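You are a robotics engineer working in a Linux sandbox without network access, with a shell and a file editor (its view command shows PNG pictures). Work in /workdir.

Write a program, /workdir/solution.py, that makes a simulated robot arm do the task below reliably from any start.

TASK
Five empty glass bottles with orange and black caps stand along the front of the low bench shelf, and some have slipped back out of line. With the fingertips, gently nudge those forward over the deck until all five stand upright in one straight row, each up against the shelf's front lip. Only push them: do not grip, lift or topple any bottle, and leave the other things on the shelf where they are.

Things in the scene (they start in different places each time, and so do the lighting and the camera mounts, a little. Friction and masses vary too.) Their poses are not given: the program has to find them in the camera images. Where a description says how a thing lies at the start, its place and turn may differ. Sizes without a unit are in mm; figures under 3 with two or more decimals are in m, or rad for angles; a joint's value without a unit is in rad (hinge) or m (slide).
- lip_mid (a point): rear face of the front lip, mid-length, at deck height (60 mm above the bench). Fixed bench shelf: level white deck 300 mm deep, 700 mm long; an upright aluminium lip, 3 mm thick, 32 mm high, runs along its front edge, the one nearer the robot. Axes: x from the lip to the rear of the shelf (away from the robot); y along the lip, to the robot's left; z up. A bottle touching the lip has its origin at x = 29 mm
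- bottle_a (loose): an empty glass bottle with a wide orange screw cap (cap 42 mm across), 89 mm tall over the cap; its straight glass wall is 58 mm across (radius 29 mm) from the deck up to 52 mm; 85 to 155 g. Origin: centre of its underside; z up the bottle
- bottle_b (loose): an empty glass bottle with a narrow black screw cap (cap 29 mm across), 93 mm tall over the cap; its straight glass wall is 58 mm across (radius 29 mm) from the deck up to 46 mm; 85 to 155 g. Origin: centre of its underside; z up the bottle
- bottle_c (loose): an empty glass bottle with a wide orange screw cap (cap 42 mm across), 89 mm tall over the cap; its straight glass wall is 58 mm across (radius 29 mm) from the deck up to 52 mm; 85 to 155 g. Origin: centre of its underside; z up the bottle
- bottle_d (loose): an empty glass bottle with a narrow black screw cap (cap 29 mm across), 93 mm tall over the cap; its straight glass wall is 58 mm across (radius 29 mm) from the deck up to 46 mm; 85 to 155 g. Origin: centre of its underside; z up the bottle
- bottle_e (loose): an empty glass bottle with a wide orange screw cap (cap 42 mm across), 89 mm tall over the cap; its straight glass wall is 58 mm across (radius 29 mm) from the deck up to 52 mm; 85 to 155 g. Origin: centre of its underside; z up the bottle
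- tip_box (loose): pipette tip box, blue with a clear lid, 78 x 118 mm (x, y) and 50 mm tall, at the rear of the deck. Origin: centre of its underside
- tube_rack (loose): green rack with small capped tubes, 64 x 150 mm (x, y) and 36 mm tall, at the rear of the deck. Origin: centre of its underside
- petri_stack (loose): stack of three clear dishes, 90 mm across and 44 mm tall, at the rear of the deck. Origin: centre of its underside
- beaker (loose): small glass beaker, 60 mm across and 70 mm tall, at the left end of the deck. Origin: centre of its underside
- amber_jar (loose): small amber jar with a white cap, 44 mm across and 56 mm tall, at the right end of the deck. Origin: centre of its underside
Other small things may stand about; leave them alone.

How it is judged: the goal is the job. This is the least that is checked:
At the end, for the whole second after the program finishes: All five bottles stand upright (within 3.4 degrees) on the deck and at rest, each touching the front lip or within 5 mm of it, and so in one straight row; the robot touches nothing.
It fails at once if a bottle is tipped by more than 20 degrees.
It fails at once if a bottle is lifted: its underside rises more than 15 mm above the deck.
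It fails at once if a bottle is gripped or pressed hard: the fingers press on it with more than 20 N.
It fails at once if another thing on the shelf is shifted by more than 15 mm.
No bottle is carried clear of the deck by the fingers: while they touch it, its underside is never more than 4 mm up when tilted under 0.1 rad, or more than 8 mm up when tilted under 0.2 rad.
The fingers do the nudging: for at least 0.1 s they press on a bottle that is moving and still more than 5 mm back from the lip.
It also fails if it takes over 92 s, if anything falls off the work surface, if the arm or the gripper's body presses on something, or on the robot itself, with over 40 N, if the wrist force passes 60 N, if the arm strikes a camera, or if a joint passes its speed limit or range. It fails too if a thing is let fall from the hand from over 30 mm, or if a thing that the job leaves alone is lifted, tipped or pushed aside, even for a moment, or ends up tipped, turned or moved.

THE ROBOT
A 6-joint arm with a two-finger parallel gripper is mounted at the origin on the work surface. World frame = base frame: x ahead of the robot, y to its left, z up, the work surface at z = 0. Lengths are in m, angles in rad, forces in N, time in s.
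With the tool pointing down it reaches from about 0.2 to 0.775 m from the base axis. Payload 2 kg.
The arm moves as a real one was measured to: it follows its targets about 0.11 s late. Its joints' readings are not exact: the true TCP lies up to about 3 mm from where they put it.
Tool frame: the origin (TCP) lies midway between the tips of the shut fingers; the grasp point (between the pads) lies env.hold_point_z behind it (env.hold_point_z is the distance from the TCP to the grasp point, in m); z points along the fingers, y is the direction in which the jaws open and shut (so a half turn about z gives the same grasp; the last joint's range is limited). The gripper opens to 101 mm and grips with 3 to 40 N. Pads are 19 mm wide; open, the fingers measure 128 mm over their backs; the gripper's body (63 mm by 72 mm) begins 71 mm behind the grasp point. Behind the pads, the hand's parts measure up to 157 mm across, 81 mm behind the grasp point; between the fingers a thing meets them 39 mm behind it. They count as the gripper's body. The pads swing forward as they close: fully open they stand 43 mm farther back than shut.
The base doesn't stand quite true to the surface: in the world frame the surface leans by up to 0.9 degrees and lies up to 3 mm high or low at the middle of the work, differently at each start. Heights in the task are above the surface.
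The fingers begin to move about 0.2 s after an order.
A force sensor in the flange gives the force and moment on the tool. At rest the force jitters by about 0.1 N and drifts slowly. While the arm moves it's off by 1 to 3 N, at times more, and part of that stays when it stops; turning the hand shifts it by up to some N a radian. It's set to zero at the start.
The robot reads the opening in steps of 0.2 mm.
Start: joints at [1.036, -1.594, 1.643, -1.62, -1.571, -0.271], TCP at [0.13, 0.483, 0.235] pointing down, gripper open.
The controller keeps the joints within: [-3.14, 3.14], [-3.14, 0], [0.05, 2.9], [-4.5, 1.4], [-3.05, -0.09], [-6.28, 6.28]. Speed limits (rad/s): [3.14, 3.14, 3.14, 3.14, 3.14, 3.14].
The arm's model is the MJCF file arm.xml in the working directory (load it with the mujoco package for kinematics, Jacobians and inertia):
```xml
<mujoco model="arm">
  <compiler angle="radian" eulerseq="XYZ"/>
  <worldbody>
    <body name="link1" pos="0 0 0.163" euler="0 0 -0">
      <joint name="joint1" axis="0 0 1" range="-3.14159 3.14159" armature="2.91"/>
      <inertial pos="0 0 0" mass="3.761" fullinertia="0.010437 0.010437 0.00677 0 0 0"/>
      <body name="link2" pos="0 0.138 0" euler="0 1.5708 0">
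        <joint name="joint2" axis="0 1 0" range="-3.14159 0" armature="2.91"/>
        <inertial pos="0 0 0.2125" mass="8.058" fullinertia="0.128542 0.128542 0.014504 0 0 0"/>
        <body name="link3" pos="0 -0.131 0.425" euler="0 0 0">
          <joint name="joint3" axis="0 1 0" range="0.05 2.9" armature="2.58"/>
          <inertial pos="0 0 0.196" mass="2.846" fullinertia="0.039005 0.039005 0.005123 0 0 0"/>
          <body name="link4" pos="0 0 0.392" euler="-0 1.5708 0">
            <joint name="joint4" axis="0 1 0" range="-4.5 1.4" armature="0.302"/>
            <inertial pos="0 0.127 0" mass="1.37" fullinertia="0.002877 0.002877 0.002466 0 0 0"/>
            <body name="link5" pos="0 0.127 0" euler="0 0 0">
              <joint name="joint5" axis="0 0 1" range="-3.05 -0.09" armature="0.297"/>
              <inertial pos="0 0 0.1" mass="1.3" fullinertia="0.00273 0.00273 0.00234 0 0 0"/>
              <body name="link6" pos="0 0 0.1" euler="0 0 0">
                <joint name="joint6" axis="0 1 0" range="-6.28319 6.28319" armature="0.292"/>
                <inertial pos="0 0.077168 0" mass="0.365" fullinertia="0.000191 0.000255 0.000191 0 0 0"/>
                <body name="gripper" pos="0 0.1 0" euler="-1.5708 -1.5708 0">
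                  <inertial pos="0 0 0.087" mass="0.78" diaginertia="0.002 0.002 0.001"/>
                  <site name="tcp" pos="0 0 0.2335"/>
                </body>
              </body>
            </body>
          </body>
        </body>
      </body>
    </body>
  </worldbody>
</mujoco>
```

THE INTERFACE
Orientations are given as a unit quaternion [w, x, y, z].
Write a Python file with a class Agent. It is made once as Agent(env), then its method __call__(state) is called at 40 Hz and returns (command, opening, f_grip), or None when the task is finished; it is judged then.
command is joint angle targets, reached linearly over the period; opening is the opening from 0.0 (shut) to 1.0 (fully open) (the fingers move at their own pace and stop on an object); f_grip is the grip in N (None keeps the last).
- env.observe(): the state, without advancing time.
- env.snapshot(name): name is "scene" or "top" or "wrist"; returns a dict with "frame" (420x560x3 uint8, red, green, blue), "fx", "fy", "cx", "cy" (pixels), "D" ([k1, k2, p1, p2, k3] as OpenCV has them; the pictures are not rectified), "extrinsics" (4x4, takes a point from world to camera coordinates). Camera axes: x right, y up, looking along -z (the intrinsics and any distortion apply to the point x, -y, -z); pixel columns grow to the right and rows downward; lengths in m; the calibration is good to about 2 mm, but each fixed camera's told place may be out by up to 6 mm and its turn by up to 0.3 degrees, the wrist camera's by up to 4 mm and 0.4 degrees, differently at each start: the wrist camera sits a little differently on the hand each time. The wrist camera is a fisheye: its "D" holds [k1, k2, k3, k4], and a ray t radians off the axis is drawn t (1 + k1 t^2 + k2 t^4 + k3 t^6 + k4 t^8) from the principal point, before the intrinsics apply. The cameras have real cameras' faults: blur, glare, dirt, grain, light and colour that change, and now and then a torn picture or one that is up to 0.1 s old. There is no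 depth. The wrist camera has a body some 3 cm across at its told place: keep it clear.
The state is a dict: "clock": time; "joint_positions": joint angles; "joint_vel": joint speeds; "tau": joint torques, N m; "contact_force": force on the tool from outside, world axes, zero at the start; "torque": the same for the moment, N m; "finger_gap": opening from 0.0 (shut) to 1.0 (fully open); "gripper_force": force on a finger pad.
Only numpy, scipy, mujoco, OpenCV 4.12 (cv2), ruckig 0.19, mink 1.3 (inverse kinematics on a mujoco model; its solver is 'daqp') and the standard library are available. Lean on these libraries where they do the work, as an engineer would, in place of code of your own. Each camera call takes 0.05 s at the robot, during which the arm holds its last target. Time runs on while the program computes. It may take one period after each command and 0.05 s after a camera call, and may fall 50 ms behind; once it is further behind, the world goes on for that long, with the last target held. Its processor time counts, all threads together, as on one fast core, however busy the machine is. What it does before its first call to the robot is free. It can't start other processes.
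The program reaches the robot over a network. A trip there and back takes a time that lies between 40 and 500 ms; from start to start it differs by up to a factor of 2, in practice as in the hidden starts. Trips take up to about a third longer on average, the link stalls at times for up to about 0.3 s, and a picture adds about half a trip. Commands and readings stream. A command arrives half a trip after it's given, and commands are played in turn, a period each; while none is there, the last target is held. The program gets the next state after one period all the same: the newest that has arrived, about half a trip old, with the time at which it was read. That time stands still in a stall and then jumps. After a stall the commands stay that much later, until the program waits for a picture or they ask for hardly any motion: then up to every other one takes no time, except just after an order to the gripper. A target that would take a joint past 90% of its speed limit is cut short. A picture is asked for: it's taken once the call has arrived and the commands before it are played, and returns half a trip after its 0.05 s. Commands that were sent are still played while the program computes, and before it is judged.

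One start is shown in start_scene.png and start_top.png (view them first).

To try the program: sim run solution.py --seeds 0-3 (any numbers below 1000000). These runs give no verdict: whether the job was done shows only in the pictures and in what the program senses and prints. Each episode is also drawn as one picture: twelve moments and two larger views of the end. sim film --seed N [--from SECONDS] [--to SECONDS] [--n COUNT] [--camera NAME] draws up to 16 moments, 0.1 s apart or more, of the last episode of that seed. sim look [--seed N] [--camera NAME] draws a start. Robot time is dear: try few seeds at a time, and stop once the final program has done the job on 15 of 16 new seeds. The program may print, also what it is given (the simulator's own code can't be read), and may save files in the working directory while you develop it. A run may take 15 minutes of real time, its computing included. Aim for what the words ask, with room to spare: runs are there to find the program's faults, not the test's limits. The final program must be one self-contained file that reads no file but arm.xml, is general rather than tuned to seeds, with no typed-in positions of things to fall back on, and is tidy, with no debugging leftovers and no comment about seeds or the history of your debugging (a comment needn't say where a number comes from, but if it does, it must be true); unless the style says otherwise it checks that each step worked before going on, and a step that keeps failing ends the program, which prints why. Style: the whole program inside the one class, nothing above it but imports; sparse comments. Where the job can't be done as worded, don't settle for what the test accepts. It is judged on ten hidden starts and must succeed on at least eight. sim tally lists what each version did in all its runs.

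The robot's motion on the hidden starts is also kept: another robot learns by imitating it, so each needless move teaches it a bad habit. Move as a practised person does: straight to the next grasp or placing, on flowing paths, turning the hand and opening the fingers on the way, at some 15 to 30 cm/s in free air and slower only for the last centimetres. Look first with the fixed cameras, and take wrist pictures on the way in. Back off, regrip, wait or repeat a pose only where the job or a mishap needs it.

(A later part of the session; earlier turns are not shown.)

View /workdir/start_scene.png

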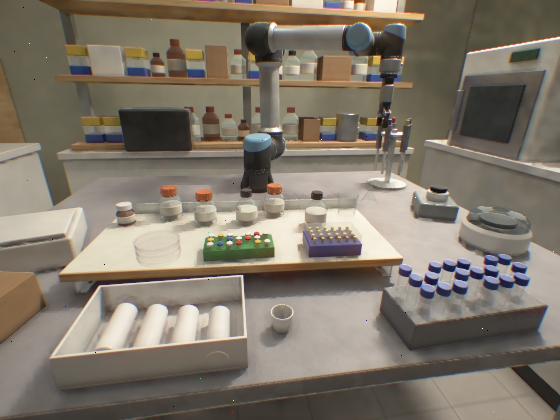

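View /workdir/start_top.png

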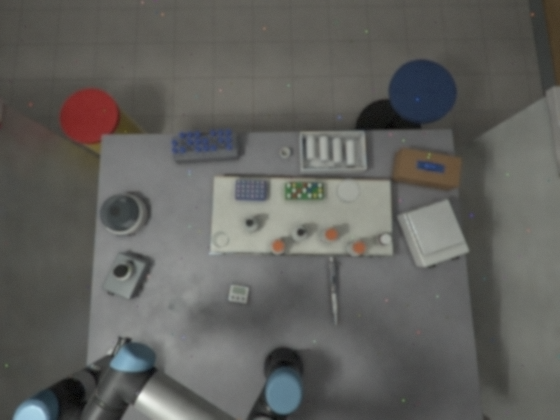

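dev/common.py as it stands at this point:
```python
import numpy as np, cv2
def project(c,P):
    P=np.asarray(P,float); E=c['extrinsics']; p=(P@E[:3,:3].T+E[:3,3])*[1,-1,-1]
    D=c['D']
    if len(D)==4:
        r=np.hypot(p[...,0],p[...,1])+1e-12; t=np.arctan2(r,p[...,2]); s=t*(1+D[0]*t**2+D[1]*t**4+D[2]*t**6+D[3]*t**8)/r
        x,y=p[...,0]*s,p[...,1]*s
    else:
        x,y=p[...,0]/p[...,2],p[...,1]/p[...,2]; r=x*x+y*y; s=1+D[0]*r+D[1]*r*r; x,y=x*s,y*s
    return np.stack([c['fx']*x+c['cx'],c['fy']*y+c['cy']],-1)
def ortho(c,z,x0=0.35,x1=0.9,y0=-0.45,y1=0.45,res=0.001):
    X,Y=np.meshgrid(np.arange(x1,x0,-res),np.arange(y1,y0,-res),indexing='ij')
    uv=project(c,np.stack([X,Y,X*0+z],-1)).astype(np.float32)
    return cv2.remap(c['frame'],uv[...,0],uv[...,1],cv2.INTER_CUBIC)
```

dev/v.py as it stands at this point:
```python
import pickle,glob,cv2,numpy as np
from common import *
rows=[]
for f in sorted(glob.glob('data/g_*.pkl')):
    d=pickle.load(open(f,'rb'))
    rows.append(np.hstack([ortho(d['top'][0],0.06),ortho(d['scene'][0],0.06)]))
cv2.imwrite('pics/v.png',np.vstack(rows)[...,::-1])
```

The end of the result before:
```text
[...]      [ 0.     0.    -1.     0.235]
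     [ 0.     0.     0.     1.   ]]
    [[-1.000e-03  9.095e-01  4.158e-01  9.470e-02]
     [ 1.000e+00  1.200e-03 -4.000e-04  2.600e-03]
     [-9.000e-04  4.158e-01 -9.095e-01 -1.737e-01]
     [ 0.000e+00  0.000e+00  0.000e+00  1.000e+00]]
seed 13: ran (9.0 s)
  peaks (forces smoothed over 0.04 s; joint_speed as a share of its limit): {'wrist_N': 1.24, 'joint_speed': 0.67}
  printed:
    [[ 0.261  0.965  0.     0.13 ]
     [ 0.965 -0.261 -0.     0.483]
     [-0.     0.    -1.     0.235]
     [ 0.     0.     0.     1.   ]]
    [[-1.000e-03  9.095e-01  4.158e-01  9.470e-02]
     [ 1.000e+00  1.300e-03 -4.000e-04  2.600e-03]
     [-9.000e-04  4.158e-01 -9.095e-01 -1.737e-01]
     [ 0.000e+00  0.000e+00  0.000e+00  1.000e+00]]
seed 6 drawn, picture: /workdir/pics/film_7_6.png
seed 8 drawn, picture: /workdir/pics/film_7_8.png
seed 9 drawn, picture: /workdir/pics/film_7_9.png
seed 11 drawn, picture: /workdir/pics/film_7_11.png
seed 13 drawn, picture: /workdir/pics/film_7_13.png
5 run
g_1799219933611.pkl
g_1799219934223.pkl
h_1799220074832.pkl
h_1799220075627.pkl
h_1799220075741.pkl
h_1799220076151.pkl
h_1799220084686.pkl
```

```bash
cd /workdir; cat > dev/v.py <<'E'
import pickle,glob,cv2,numpy as np
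from common import *
rows=[]
fs=sorted(glob.glob('data/h_*.pkl'))
for f in fs:
    d=pickle.load(open(f,'rb'))
    rows.append(np.hstack([w['frame'] for w in d['wrist']]))
cv2.imwrite('pics/v.png',np.vstack(rows)[...,::-1])
d=pickle.load(open(fs[1],'rb'))
cv2.imwrite('pics/m.png',cv2.resize(d['wrist'][1]['frame'],None,fx=3,fy=3,interpolation=cv2.INTER_CUBIC)[...,::-1])
E
python dev/v.py
```

View /workdir/pics/v.png

View /workdir/pics/m.png

View /workdir/pics/film_7_9.png

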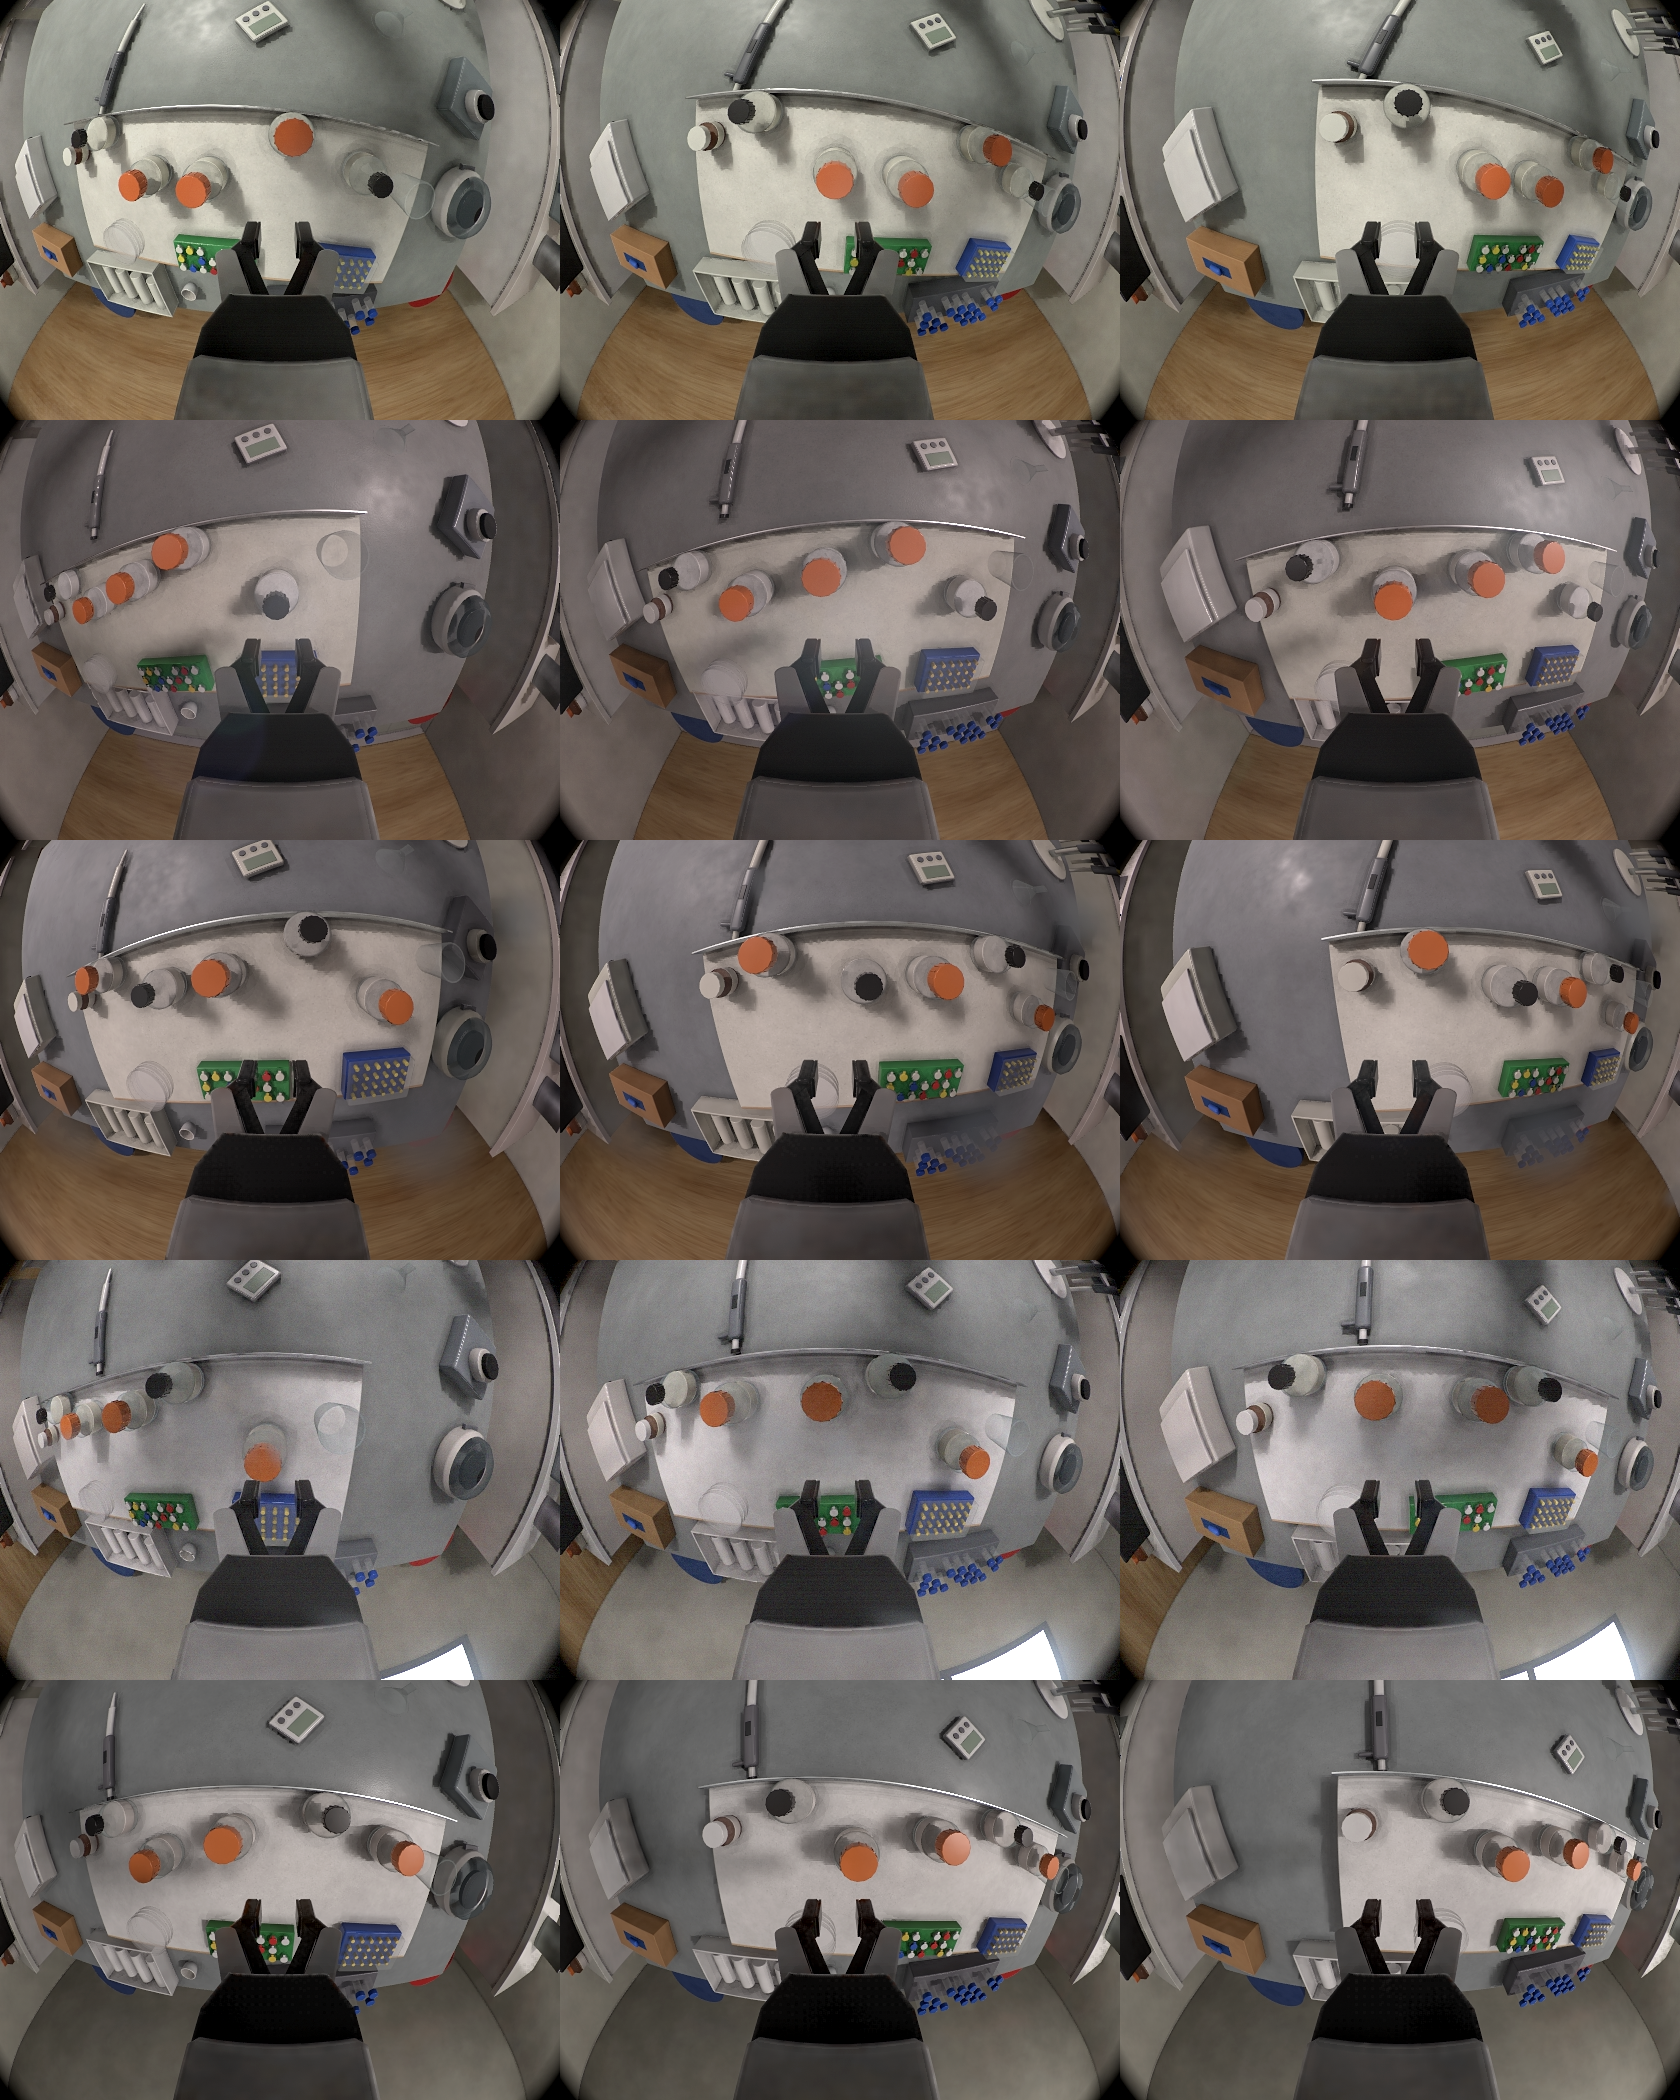

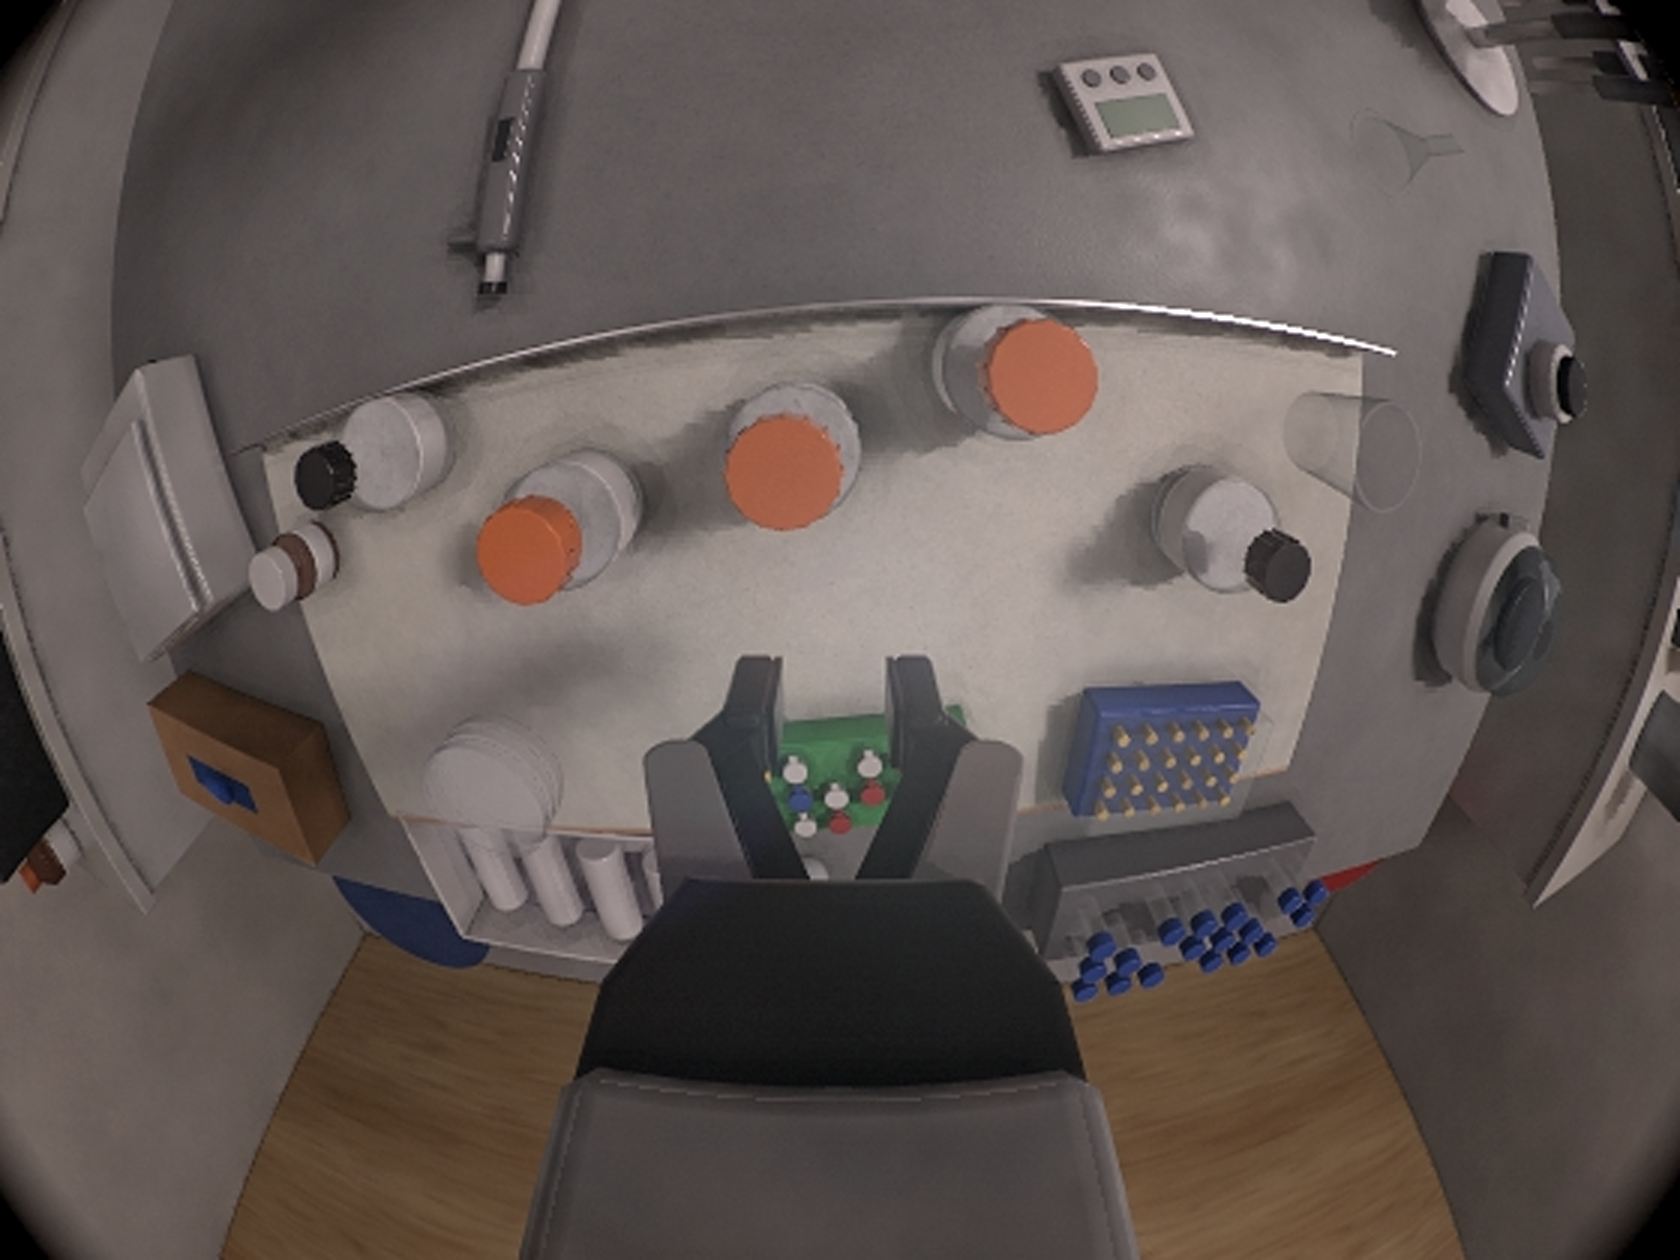

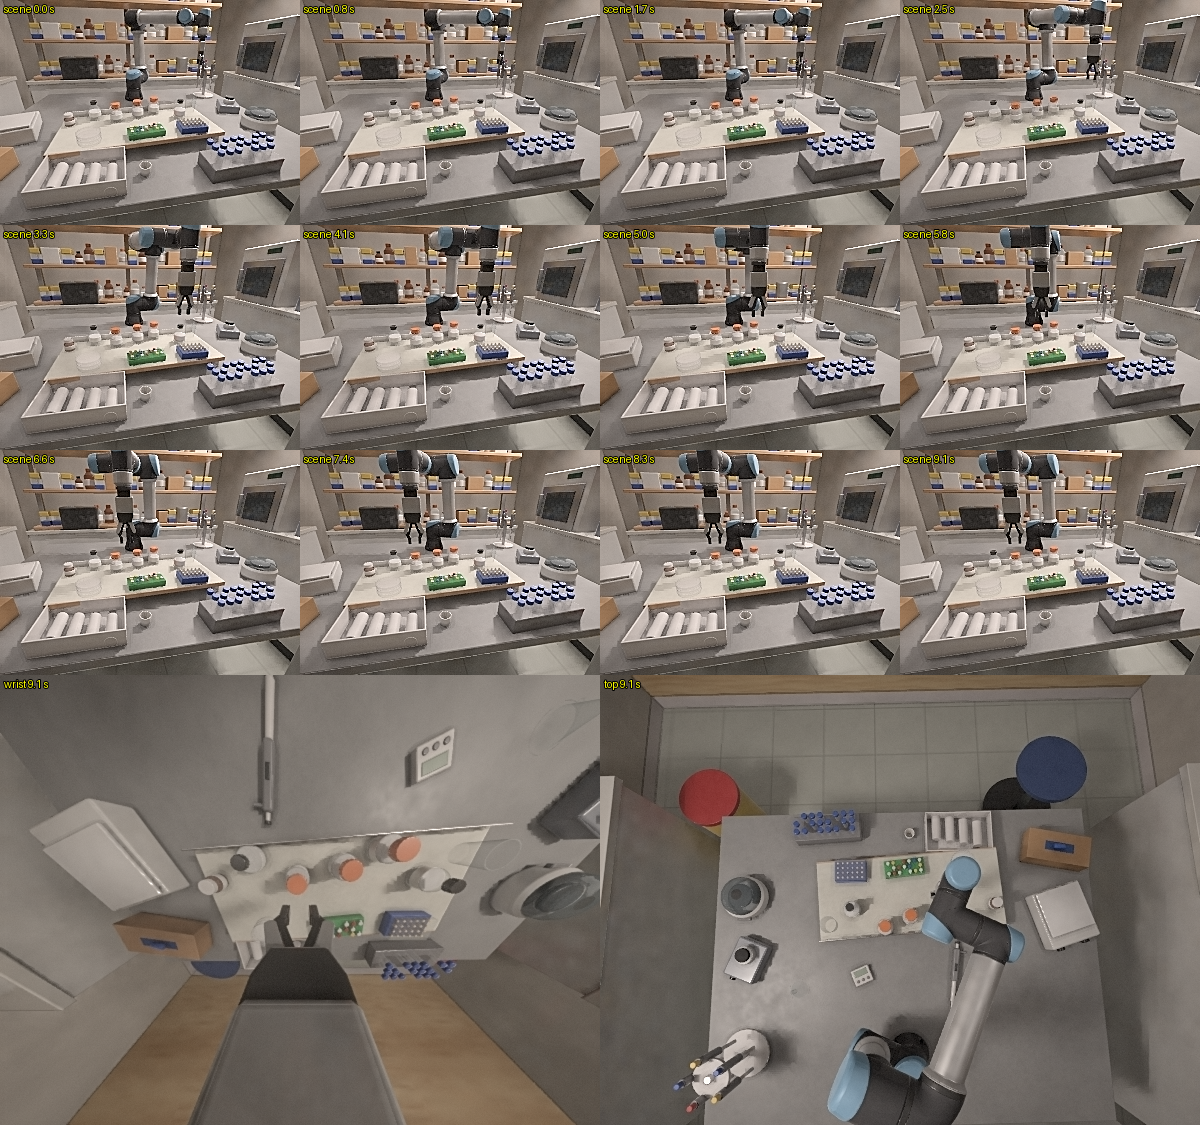

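```bash
cd /workdir; cat > dev/v.py <<'E'
import pickle,glob,cv2,numpy as np
from common import *
rows=[]
fs=sorted(glob.glob('data/h_*.pkl'))
for f in fs:
    d=pickle.load(open(f,'rb'))
    rows.append(np.hstack([ortho(w,0.092,0.36,0.56,-0.2+y,0.2+y,0.0005) for w,y in zip(d['wrist'][:2],(0.2,0))]))
    print(np.linalg.inv(d['wrist'][0]['extrinsics'])[:3,3], d['st'][0]['finger_gap'], d['st'][0]['clock'])
cv2.imwrite('pics/v.png',np.vstack(rows)[...,::-1])
d=pickle.load(open(fs[1],'rb'))
cv2.imwrite('pics/m.png',np.hstack([cv2.resize(pickle.load(open(f,'rb'))['scene'][1]['frame'][60:220,150:270],None,fx=4,fy=4,interpolation=cv2.INTER_CUBIC)[...,::-1] for f in fs[:4]]))
E
python dev/v.py
```

View /workdir/pics/v.png

View /workdir/pics/m.png

```text
[0.465271   0.20245594 0.3736707 ] 0.29985119047619047 4.0
[0.46526148 0.20245546 0.37366939] 0.29985119047619047 4.0833
[0.46526133 0.20247503 0.37365834] 0.29985119047619047 4.4917
[0.46526654 0.20245426 0.37366709] 0.29985119047619047 4.3417
[0.4652661  0.20245609 0.37367177] 0.29985119047619047 4.0333
```

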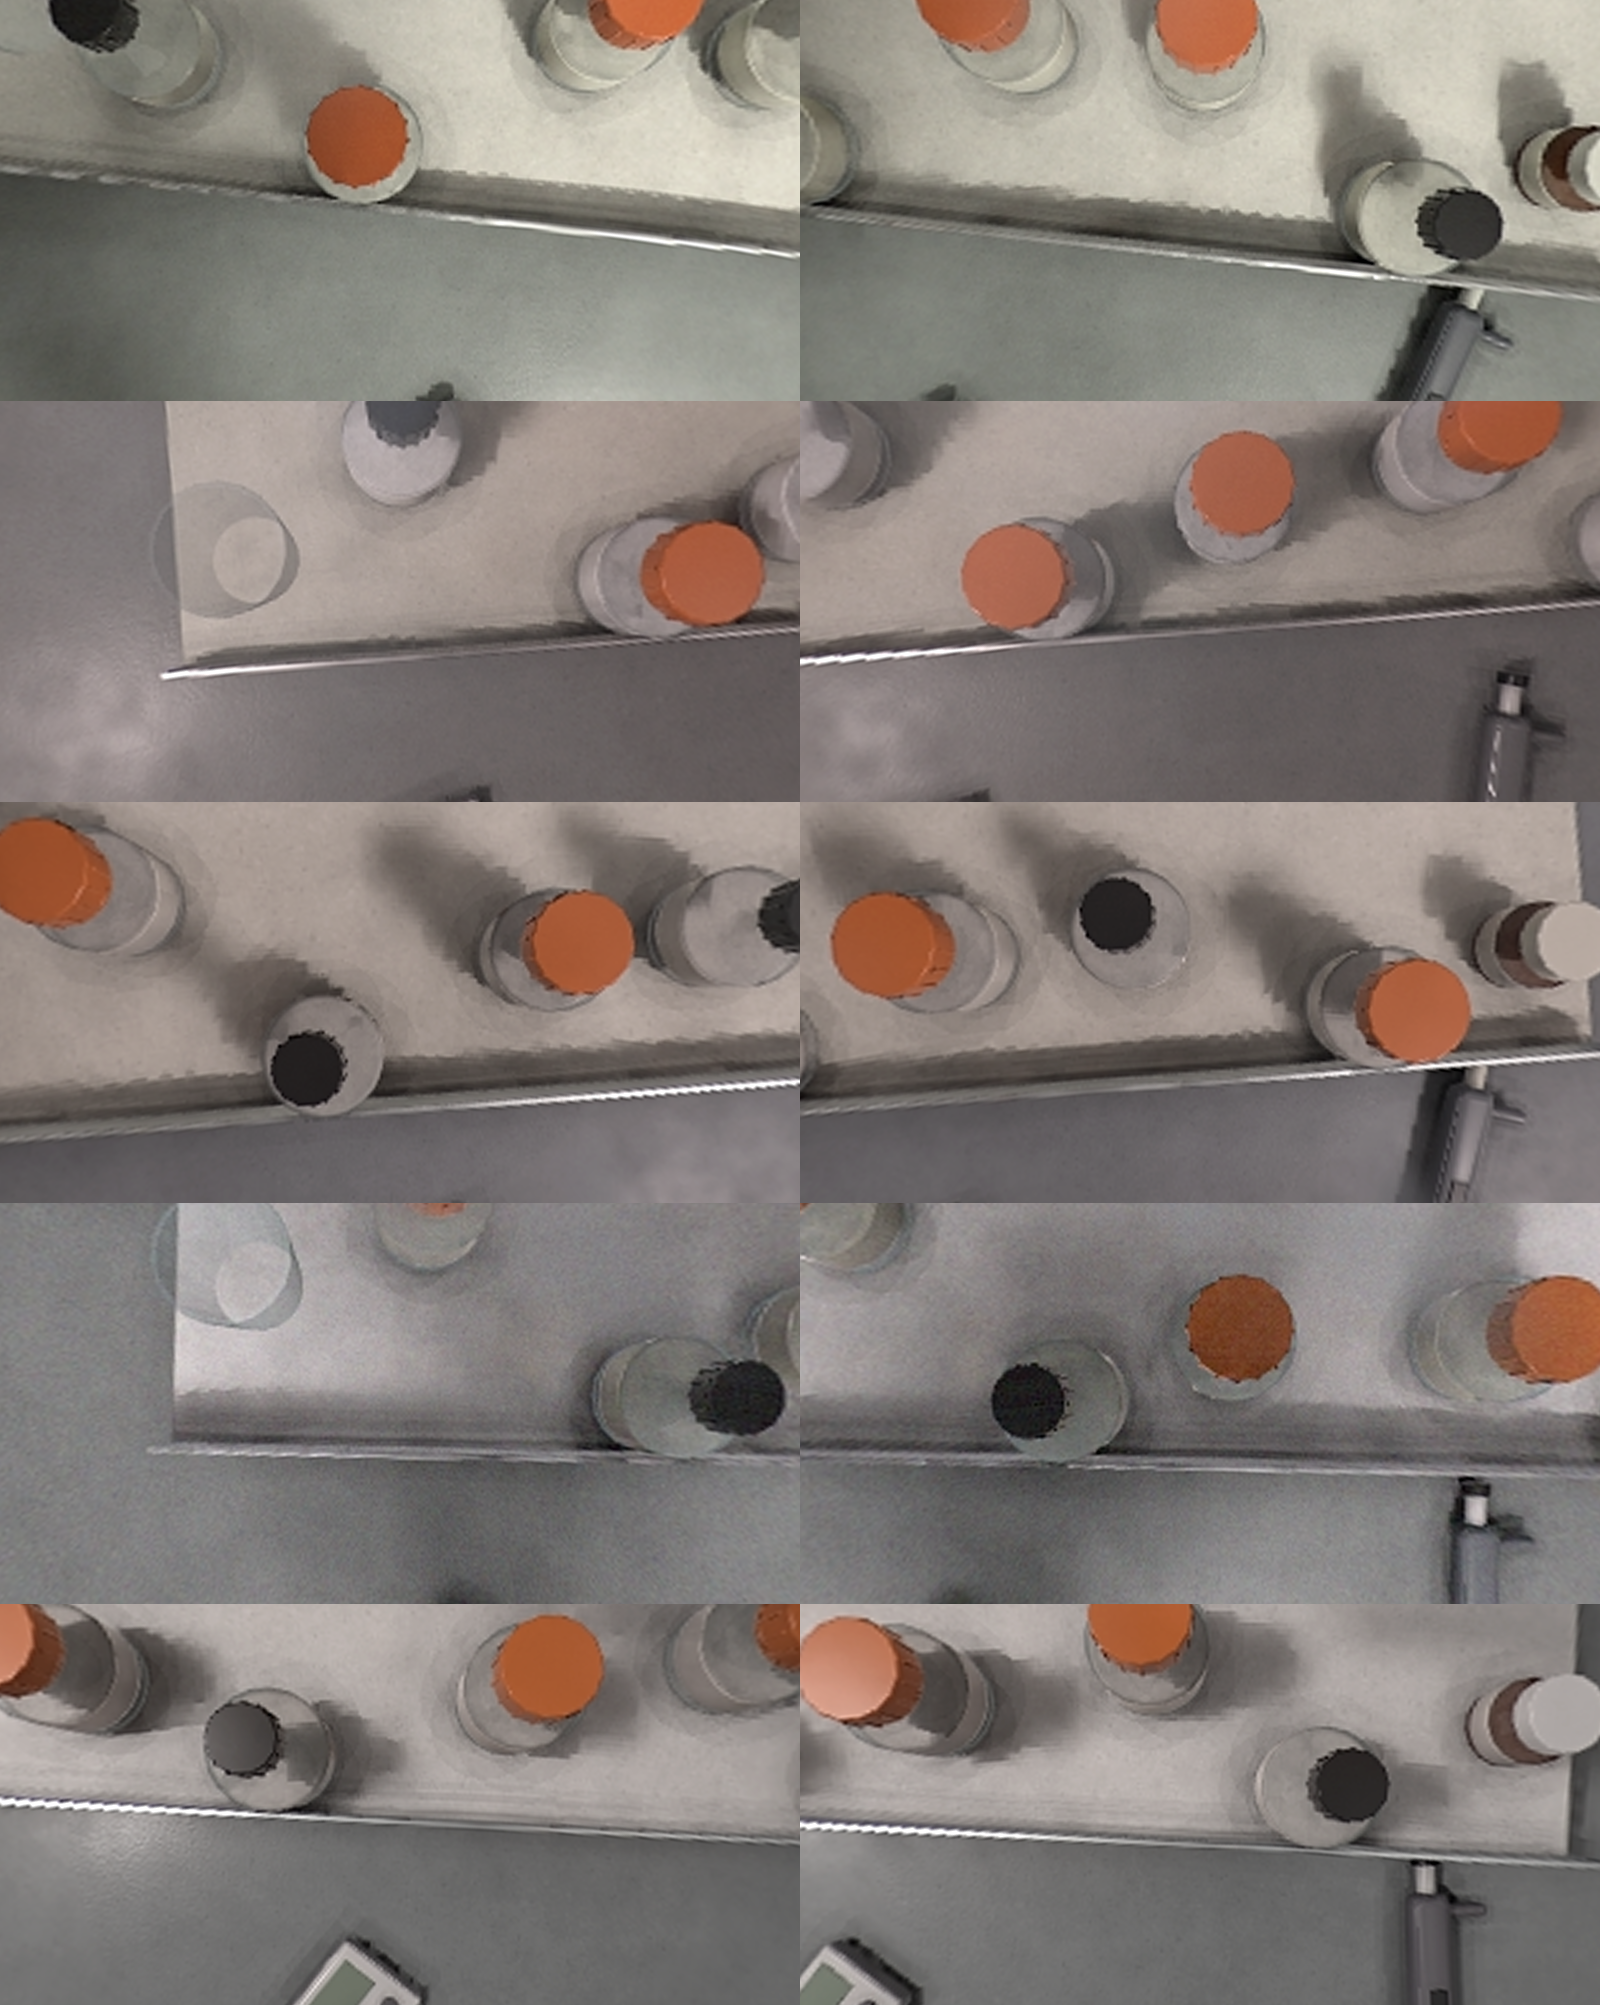

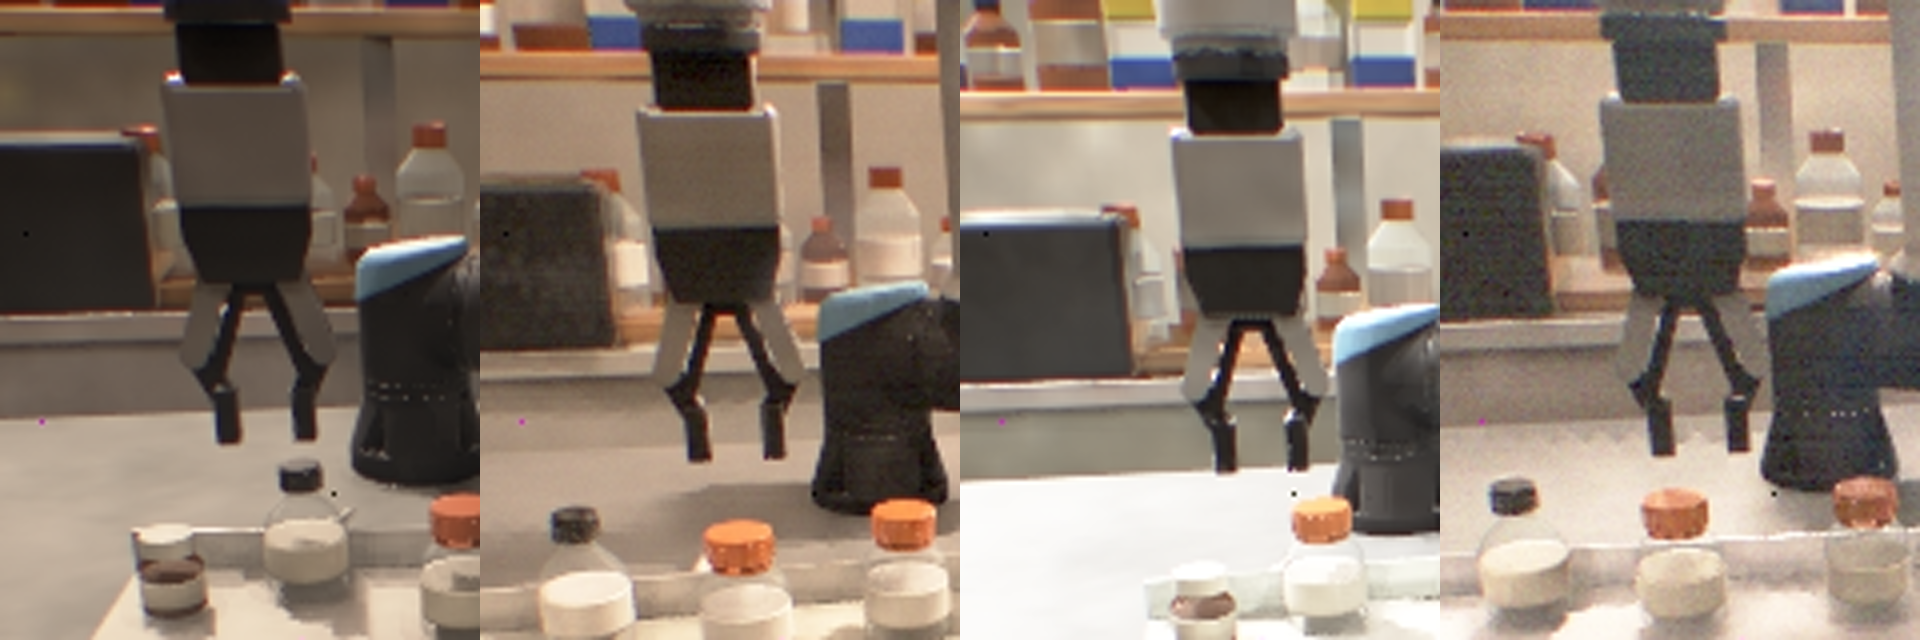

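```bash
cd /workdir; cat > dev/p.py <<'E'
import cv2
import numpy as np
from scipy.optimize import least_squares

class P:
    DECK, DEPTH, LENGTH = 0.060, 0.300, 0.700
    LIP_TOP, LIP_THICK = 0.032, 0.003
    RADIUS = 0.029
    CAPS = {"orange": (3, 0.021, 0.089, 0.018), "black": (2, 0.0145, 0.093, 0.016)}

    def _world(self, x, y, z):
        c, s = np.cos(self.yaw), np.sin(self.yaw)
        return np.stack(np.broadcast_arrays(c * x - s * y, s * x + c * y, z), -1) + self.origin

    def _shelf(self, p):
        c, s = np.cos(self.yaw), np.sin(self.yaw)
        x, y, z = p - self.origin
        return np.array([c * x + s * y, c * y - s * x, z])

    def _eye(self, pic):
        return self._shelf(np.linalg.inv(pic["extrinsics"])[:3, 3])

    def _sample(self, pic, x, y, z):
        points = self._world(x, y, z)
        E = pic["extrinsics"]
        rays = (points.reshape(-1, 1, 3) @ E[:3, :3].T + E[:3, 3]) * [1, -1, -1]
        K = np.array([[pic["fx"], 0, pic["cx"]], [0, pic["fy"], pic["cy"]], [0, 0, 1]])
        D = np.asarray(pic["D"], float)
        if len(D) == 4:
            uv = cv2.fisheye.distortPoints(rays[..., :2] / np.maximum(rays[..., 2:], 1e-3), K, D)
        else:
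            uv = cv2.projectPoints(rays, np.zeros(3), np.zeros(3), K, D)[0]
        uv = uv.reshape(*points.shape[:2], 2).astype(np.float32)
        return cv2.remap(pic["frame"].astype(np.float32), uv, None, cv2.INTER_LINEAR, borderMode=cv2.BORDER_REPLICATE)

    @staticmethod
    def _tone(rgb, kind):
        if kind == "orange":
            return 2 * (rgb[..., 0] - rgb[..., 1:].mean(-1)) / (rgb.sum(-1) + 30)
        return -np.log(rgb.max(-1) + 15)

    def _find_shelf(self, pic):
        self.origin, self.yaw = np.array([0, 0, self.DECK]), 0.0
        step = 0.005
        xs, ys = np.arange(0.2, 1.0, step), np.arange(-0.65, 0.65, step)
        plan = np.log(self._sample(pic, xs[:, None], ys, 0.0).mean(-1) + 10)
        h, w = round(self.DEPTH / step), round(self.LENGTH / step)
        best = (-np.inf,)
        for angle in np.arange(-20, 20.1, 1.0):
            M = cv2.getRotationMatrix2D((len(ys) / 2, len(xs) / 2), angle, 1)
            turned = cv2.warpAffine(plan, M, plan.shape[::-1], flags=cv2.INTER_LINEAR | cv2.WARP_INVERSE_MAP, borderMode=cv2.BORDER_REPLICATE)
            gx, gy = (np.tanh(cv2.Sobel(turned, -1, *d) / 0.6) for d in ((0, 1), (1, 0)))
            gx, gy = cv2.blur(gx, (w, 1)), cv2.blur(gy, (1, h))
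            score = (gx[:-h] - gx[h:])[:, w // 2:-w // 2] + (gy[:, :-w] - gy[:, w:])[h // 2:-h // 2]
            i, j = np.unravel_index(score.argmax(), score.shape)
            if score[i, j] > best[0]:
                best = (score[i, j], angle, M @ [j + w / 2, i, 1])
        score, angle, (j, i) = best
        self.origin = np.array([xs[0] + i * step, ys[0] + j * step, self.DECK])
        self.yaw = np.radians(angle)
        return score

    def _cap_map(self, pic, kind, xs, ys):
        _, radius, top, side = self.CAPS[kind]
        step = xs[1] - xs[0]
        tone = self._tone(self._sample(pic, xs[:, None], ys, top - side / 4), kind)
        n = int(1.7 * radius / step) + 1
        u, v = np.mgrid[-n:n + 1, -n:n + 1] * step / radius
        r = np.hypot(u, v)
        mean = lambda mask: cv2.filter2D(tone, -1, mask / mask.sum())
        ring = (r > 1.15) & (r < 1.7)
        sides = np.sort([mean(ring & m) for m in (u > abs(v), -u > abs(v), v > abs(u), -v > abs(u))], 0)
        return mean(r < 0.8) - sides[2]

    def _find_bottles(self, pics):
        xs, ys = np.arange(-0.02, 0.22, 0.003), np.arange(-0.36, 0.36, 0.003)
        free = (xs[:, None] > self.RADIUS - 0.015) & (xs[:, None] < 0.18) & (abs(ys) < self.LENGTH / 2 - self.RADIUS)
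        found = []
        for kind, (count, *_) in self.CAPS.items():
            score = self._cap_map(pics[0], kind, xs, ys)
            for _ in range(count+1):
                i, j = np.unravel_index(np.where(free, score, -np.inf).argmax(), score.shape)
                found.append(dict(kind=kind, x=xs[i], y=ys[j], score=score[i, j]))
                if _<count: free &= np.hypot(xs[:, None] - xs[i], ys - ys[j]) > 1.7 * self.RADIUS
        return found
E
cat > dev/t1.py <<'E'
import pickle,glob,cv2,numpy as np,time
from p import P
np.set_printoptions(precision=4,suppress=True)
rows=[]
for f in sorted(glob.glob('data/[gh]_*.pkl')):
    d=pickle.load(open(f,'rb')); a=P(); t=time.process_time()
    s=a._find_shelf(d['top'][0]); t1=time.process_time(); B=a._find_bottles([d['top'][0]])
    print(f,round(s,2),a.origin,round(np.degrees(a.yaw),1),t1-t,time.process_time()-t1)
    print('   ',[(b['kind'][0],round(b['x']*1e3),round(b['y']*1e3),round(float(b['score']),2)) for b in B])
    xs,ys=np.arange(-.05,.35,.002),np.arange(-.4,.4,.002)
    im=a._sample(d['top'][0],xs[:,None],ys,0.).astype(np.uint8).copy(); cv2.rectangle(im,(25,25),(375,175),(255,0,0))
    ms=[np.clip(a._cap_map(d[c][0],k,xs,ys)*400,0,255).astype(np.uint8)[...,None].repeat(3,2) for c,k in [('top','black'),('scene','black'),('scene','orange')]]
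    rows.append(np.hstack([im]+ms))
cv2.imwrite('pics/v.png',np.vstack(rows)[...,::-1])
E
python dev/t1.py
```

View /workdir/pics/v.png

```text
data/g_1799219933611.pkl 3.6 [0.4289 0.0394 0.06  ] 7.0 0.043473223000000116 0.03518832599999988
    [('o', 82, 204, 0.3), ('o', 82, 6, 0.3), ('o', 31, 90, 0.28), ('o', 55, -282, 0.02), ('b', 70, -108, 0.48), ('b', 28, -219, 0.46), ('b', 76, -267, 0.14)]
data/g_1799219934223.pkl 3.2 [ 0.4459 -0.0187  0.06  ] -8.0 0.03389921699999987 0.0333326570000001
    [('o', 115, -108, 0.29), ('o', 31, -225, 0.25), ('o', 22, 114, 0.15), ('o', 52, -279, 0.01), ('b', 115, -15, 0.35), ('b', 106, 222, 0.27), ('b', 55, -273, 0.26)]
data/h_1799220074832.pkl 2.84 [0.4403 0.1073 0.06  ] -6.0 0.034131966999999985 0.03693994600000017
    [('o', 22, 111, 0.18), ('o', 97, -3, 0.17), ('o', 100, -99, 0.14), ('o', 178, 291, 0.01), ('b', 64, 225, 0.46), ('b', 19, -213, 0.32), ('b', 76, -276, 0.12)]
data/h_1799220075627.pkl 2.99 [ 0.4514 -0.0254  0.06  ] 4.0 0.03357805700000016 0.03629447599999991
    [('o', 82, -102, 0.23), ('o', 61, 6, 0.21), ('o', 31, 99, 0.19), ('o', 67, -279, 0.02), ('b', 31, -204, 0.45), ('b', 109, 219, 0.42), ('b', 73, -51, 0.2)]
data/h_1799220075741.pkl 3.44 [0.4157 0.1275 0.06  ] 4.0 0.03322018699999996 0.033445737000000086
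    [('o', 67, -3, 0.32), ('o', 112, 210, 0.31), ('o', 25, -216, 0.31), ('o', 49, -276, 0.02), ('b', 25, 108, 0.5), ('b', 70, -102, 0.5), ('b', 43, -270, 0.23)]
data/h_1799220076151.pkl 2.85 [ 0.4194 -0.0319  0.06  ] -1.0 0.034868477000000286 0.03601824599999981
    [('o', 133, 216, 0.31), ('o', 67, 15, 0.29), ('o', 67, -111, 0.27), ('o', 85, -282, 0.02), ('b', 37, 99, 0.51), ('b', 34, -216, 0.45), ('b', 79, -273, 0.21)]
data/h_1799220084686.pkl 3.18 [0.4525 0.1479 0.06  ] -3.0 0.03597505599999984 0.035253755999999914
    [('o', 94, -120, 0.23), ('o', 64, -6, 0.21), ('o', 64, 219, 0.14), ('o', 16, 300, 0.01), ('b', 28, -204, 0.47), ('b', 31, 117, 0.27), ('b', 43, 69, 0.16)]
```

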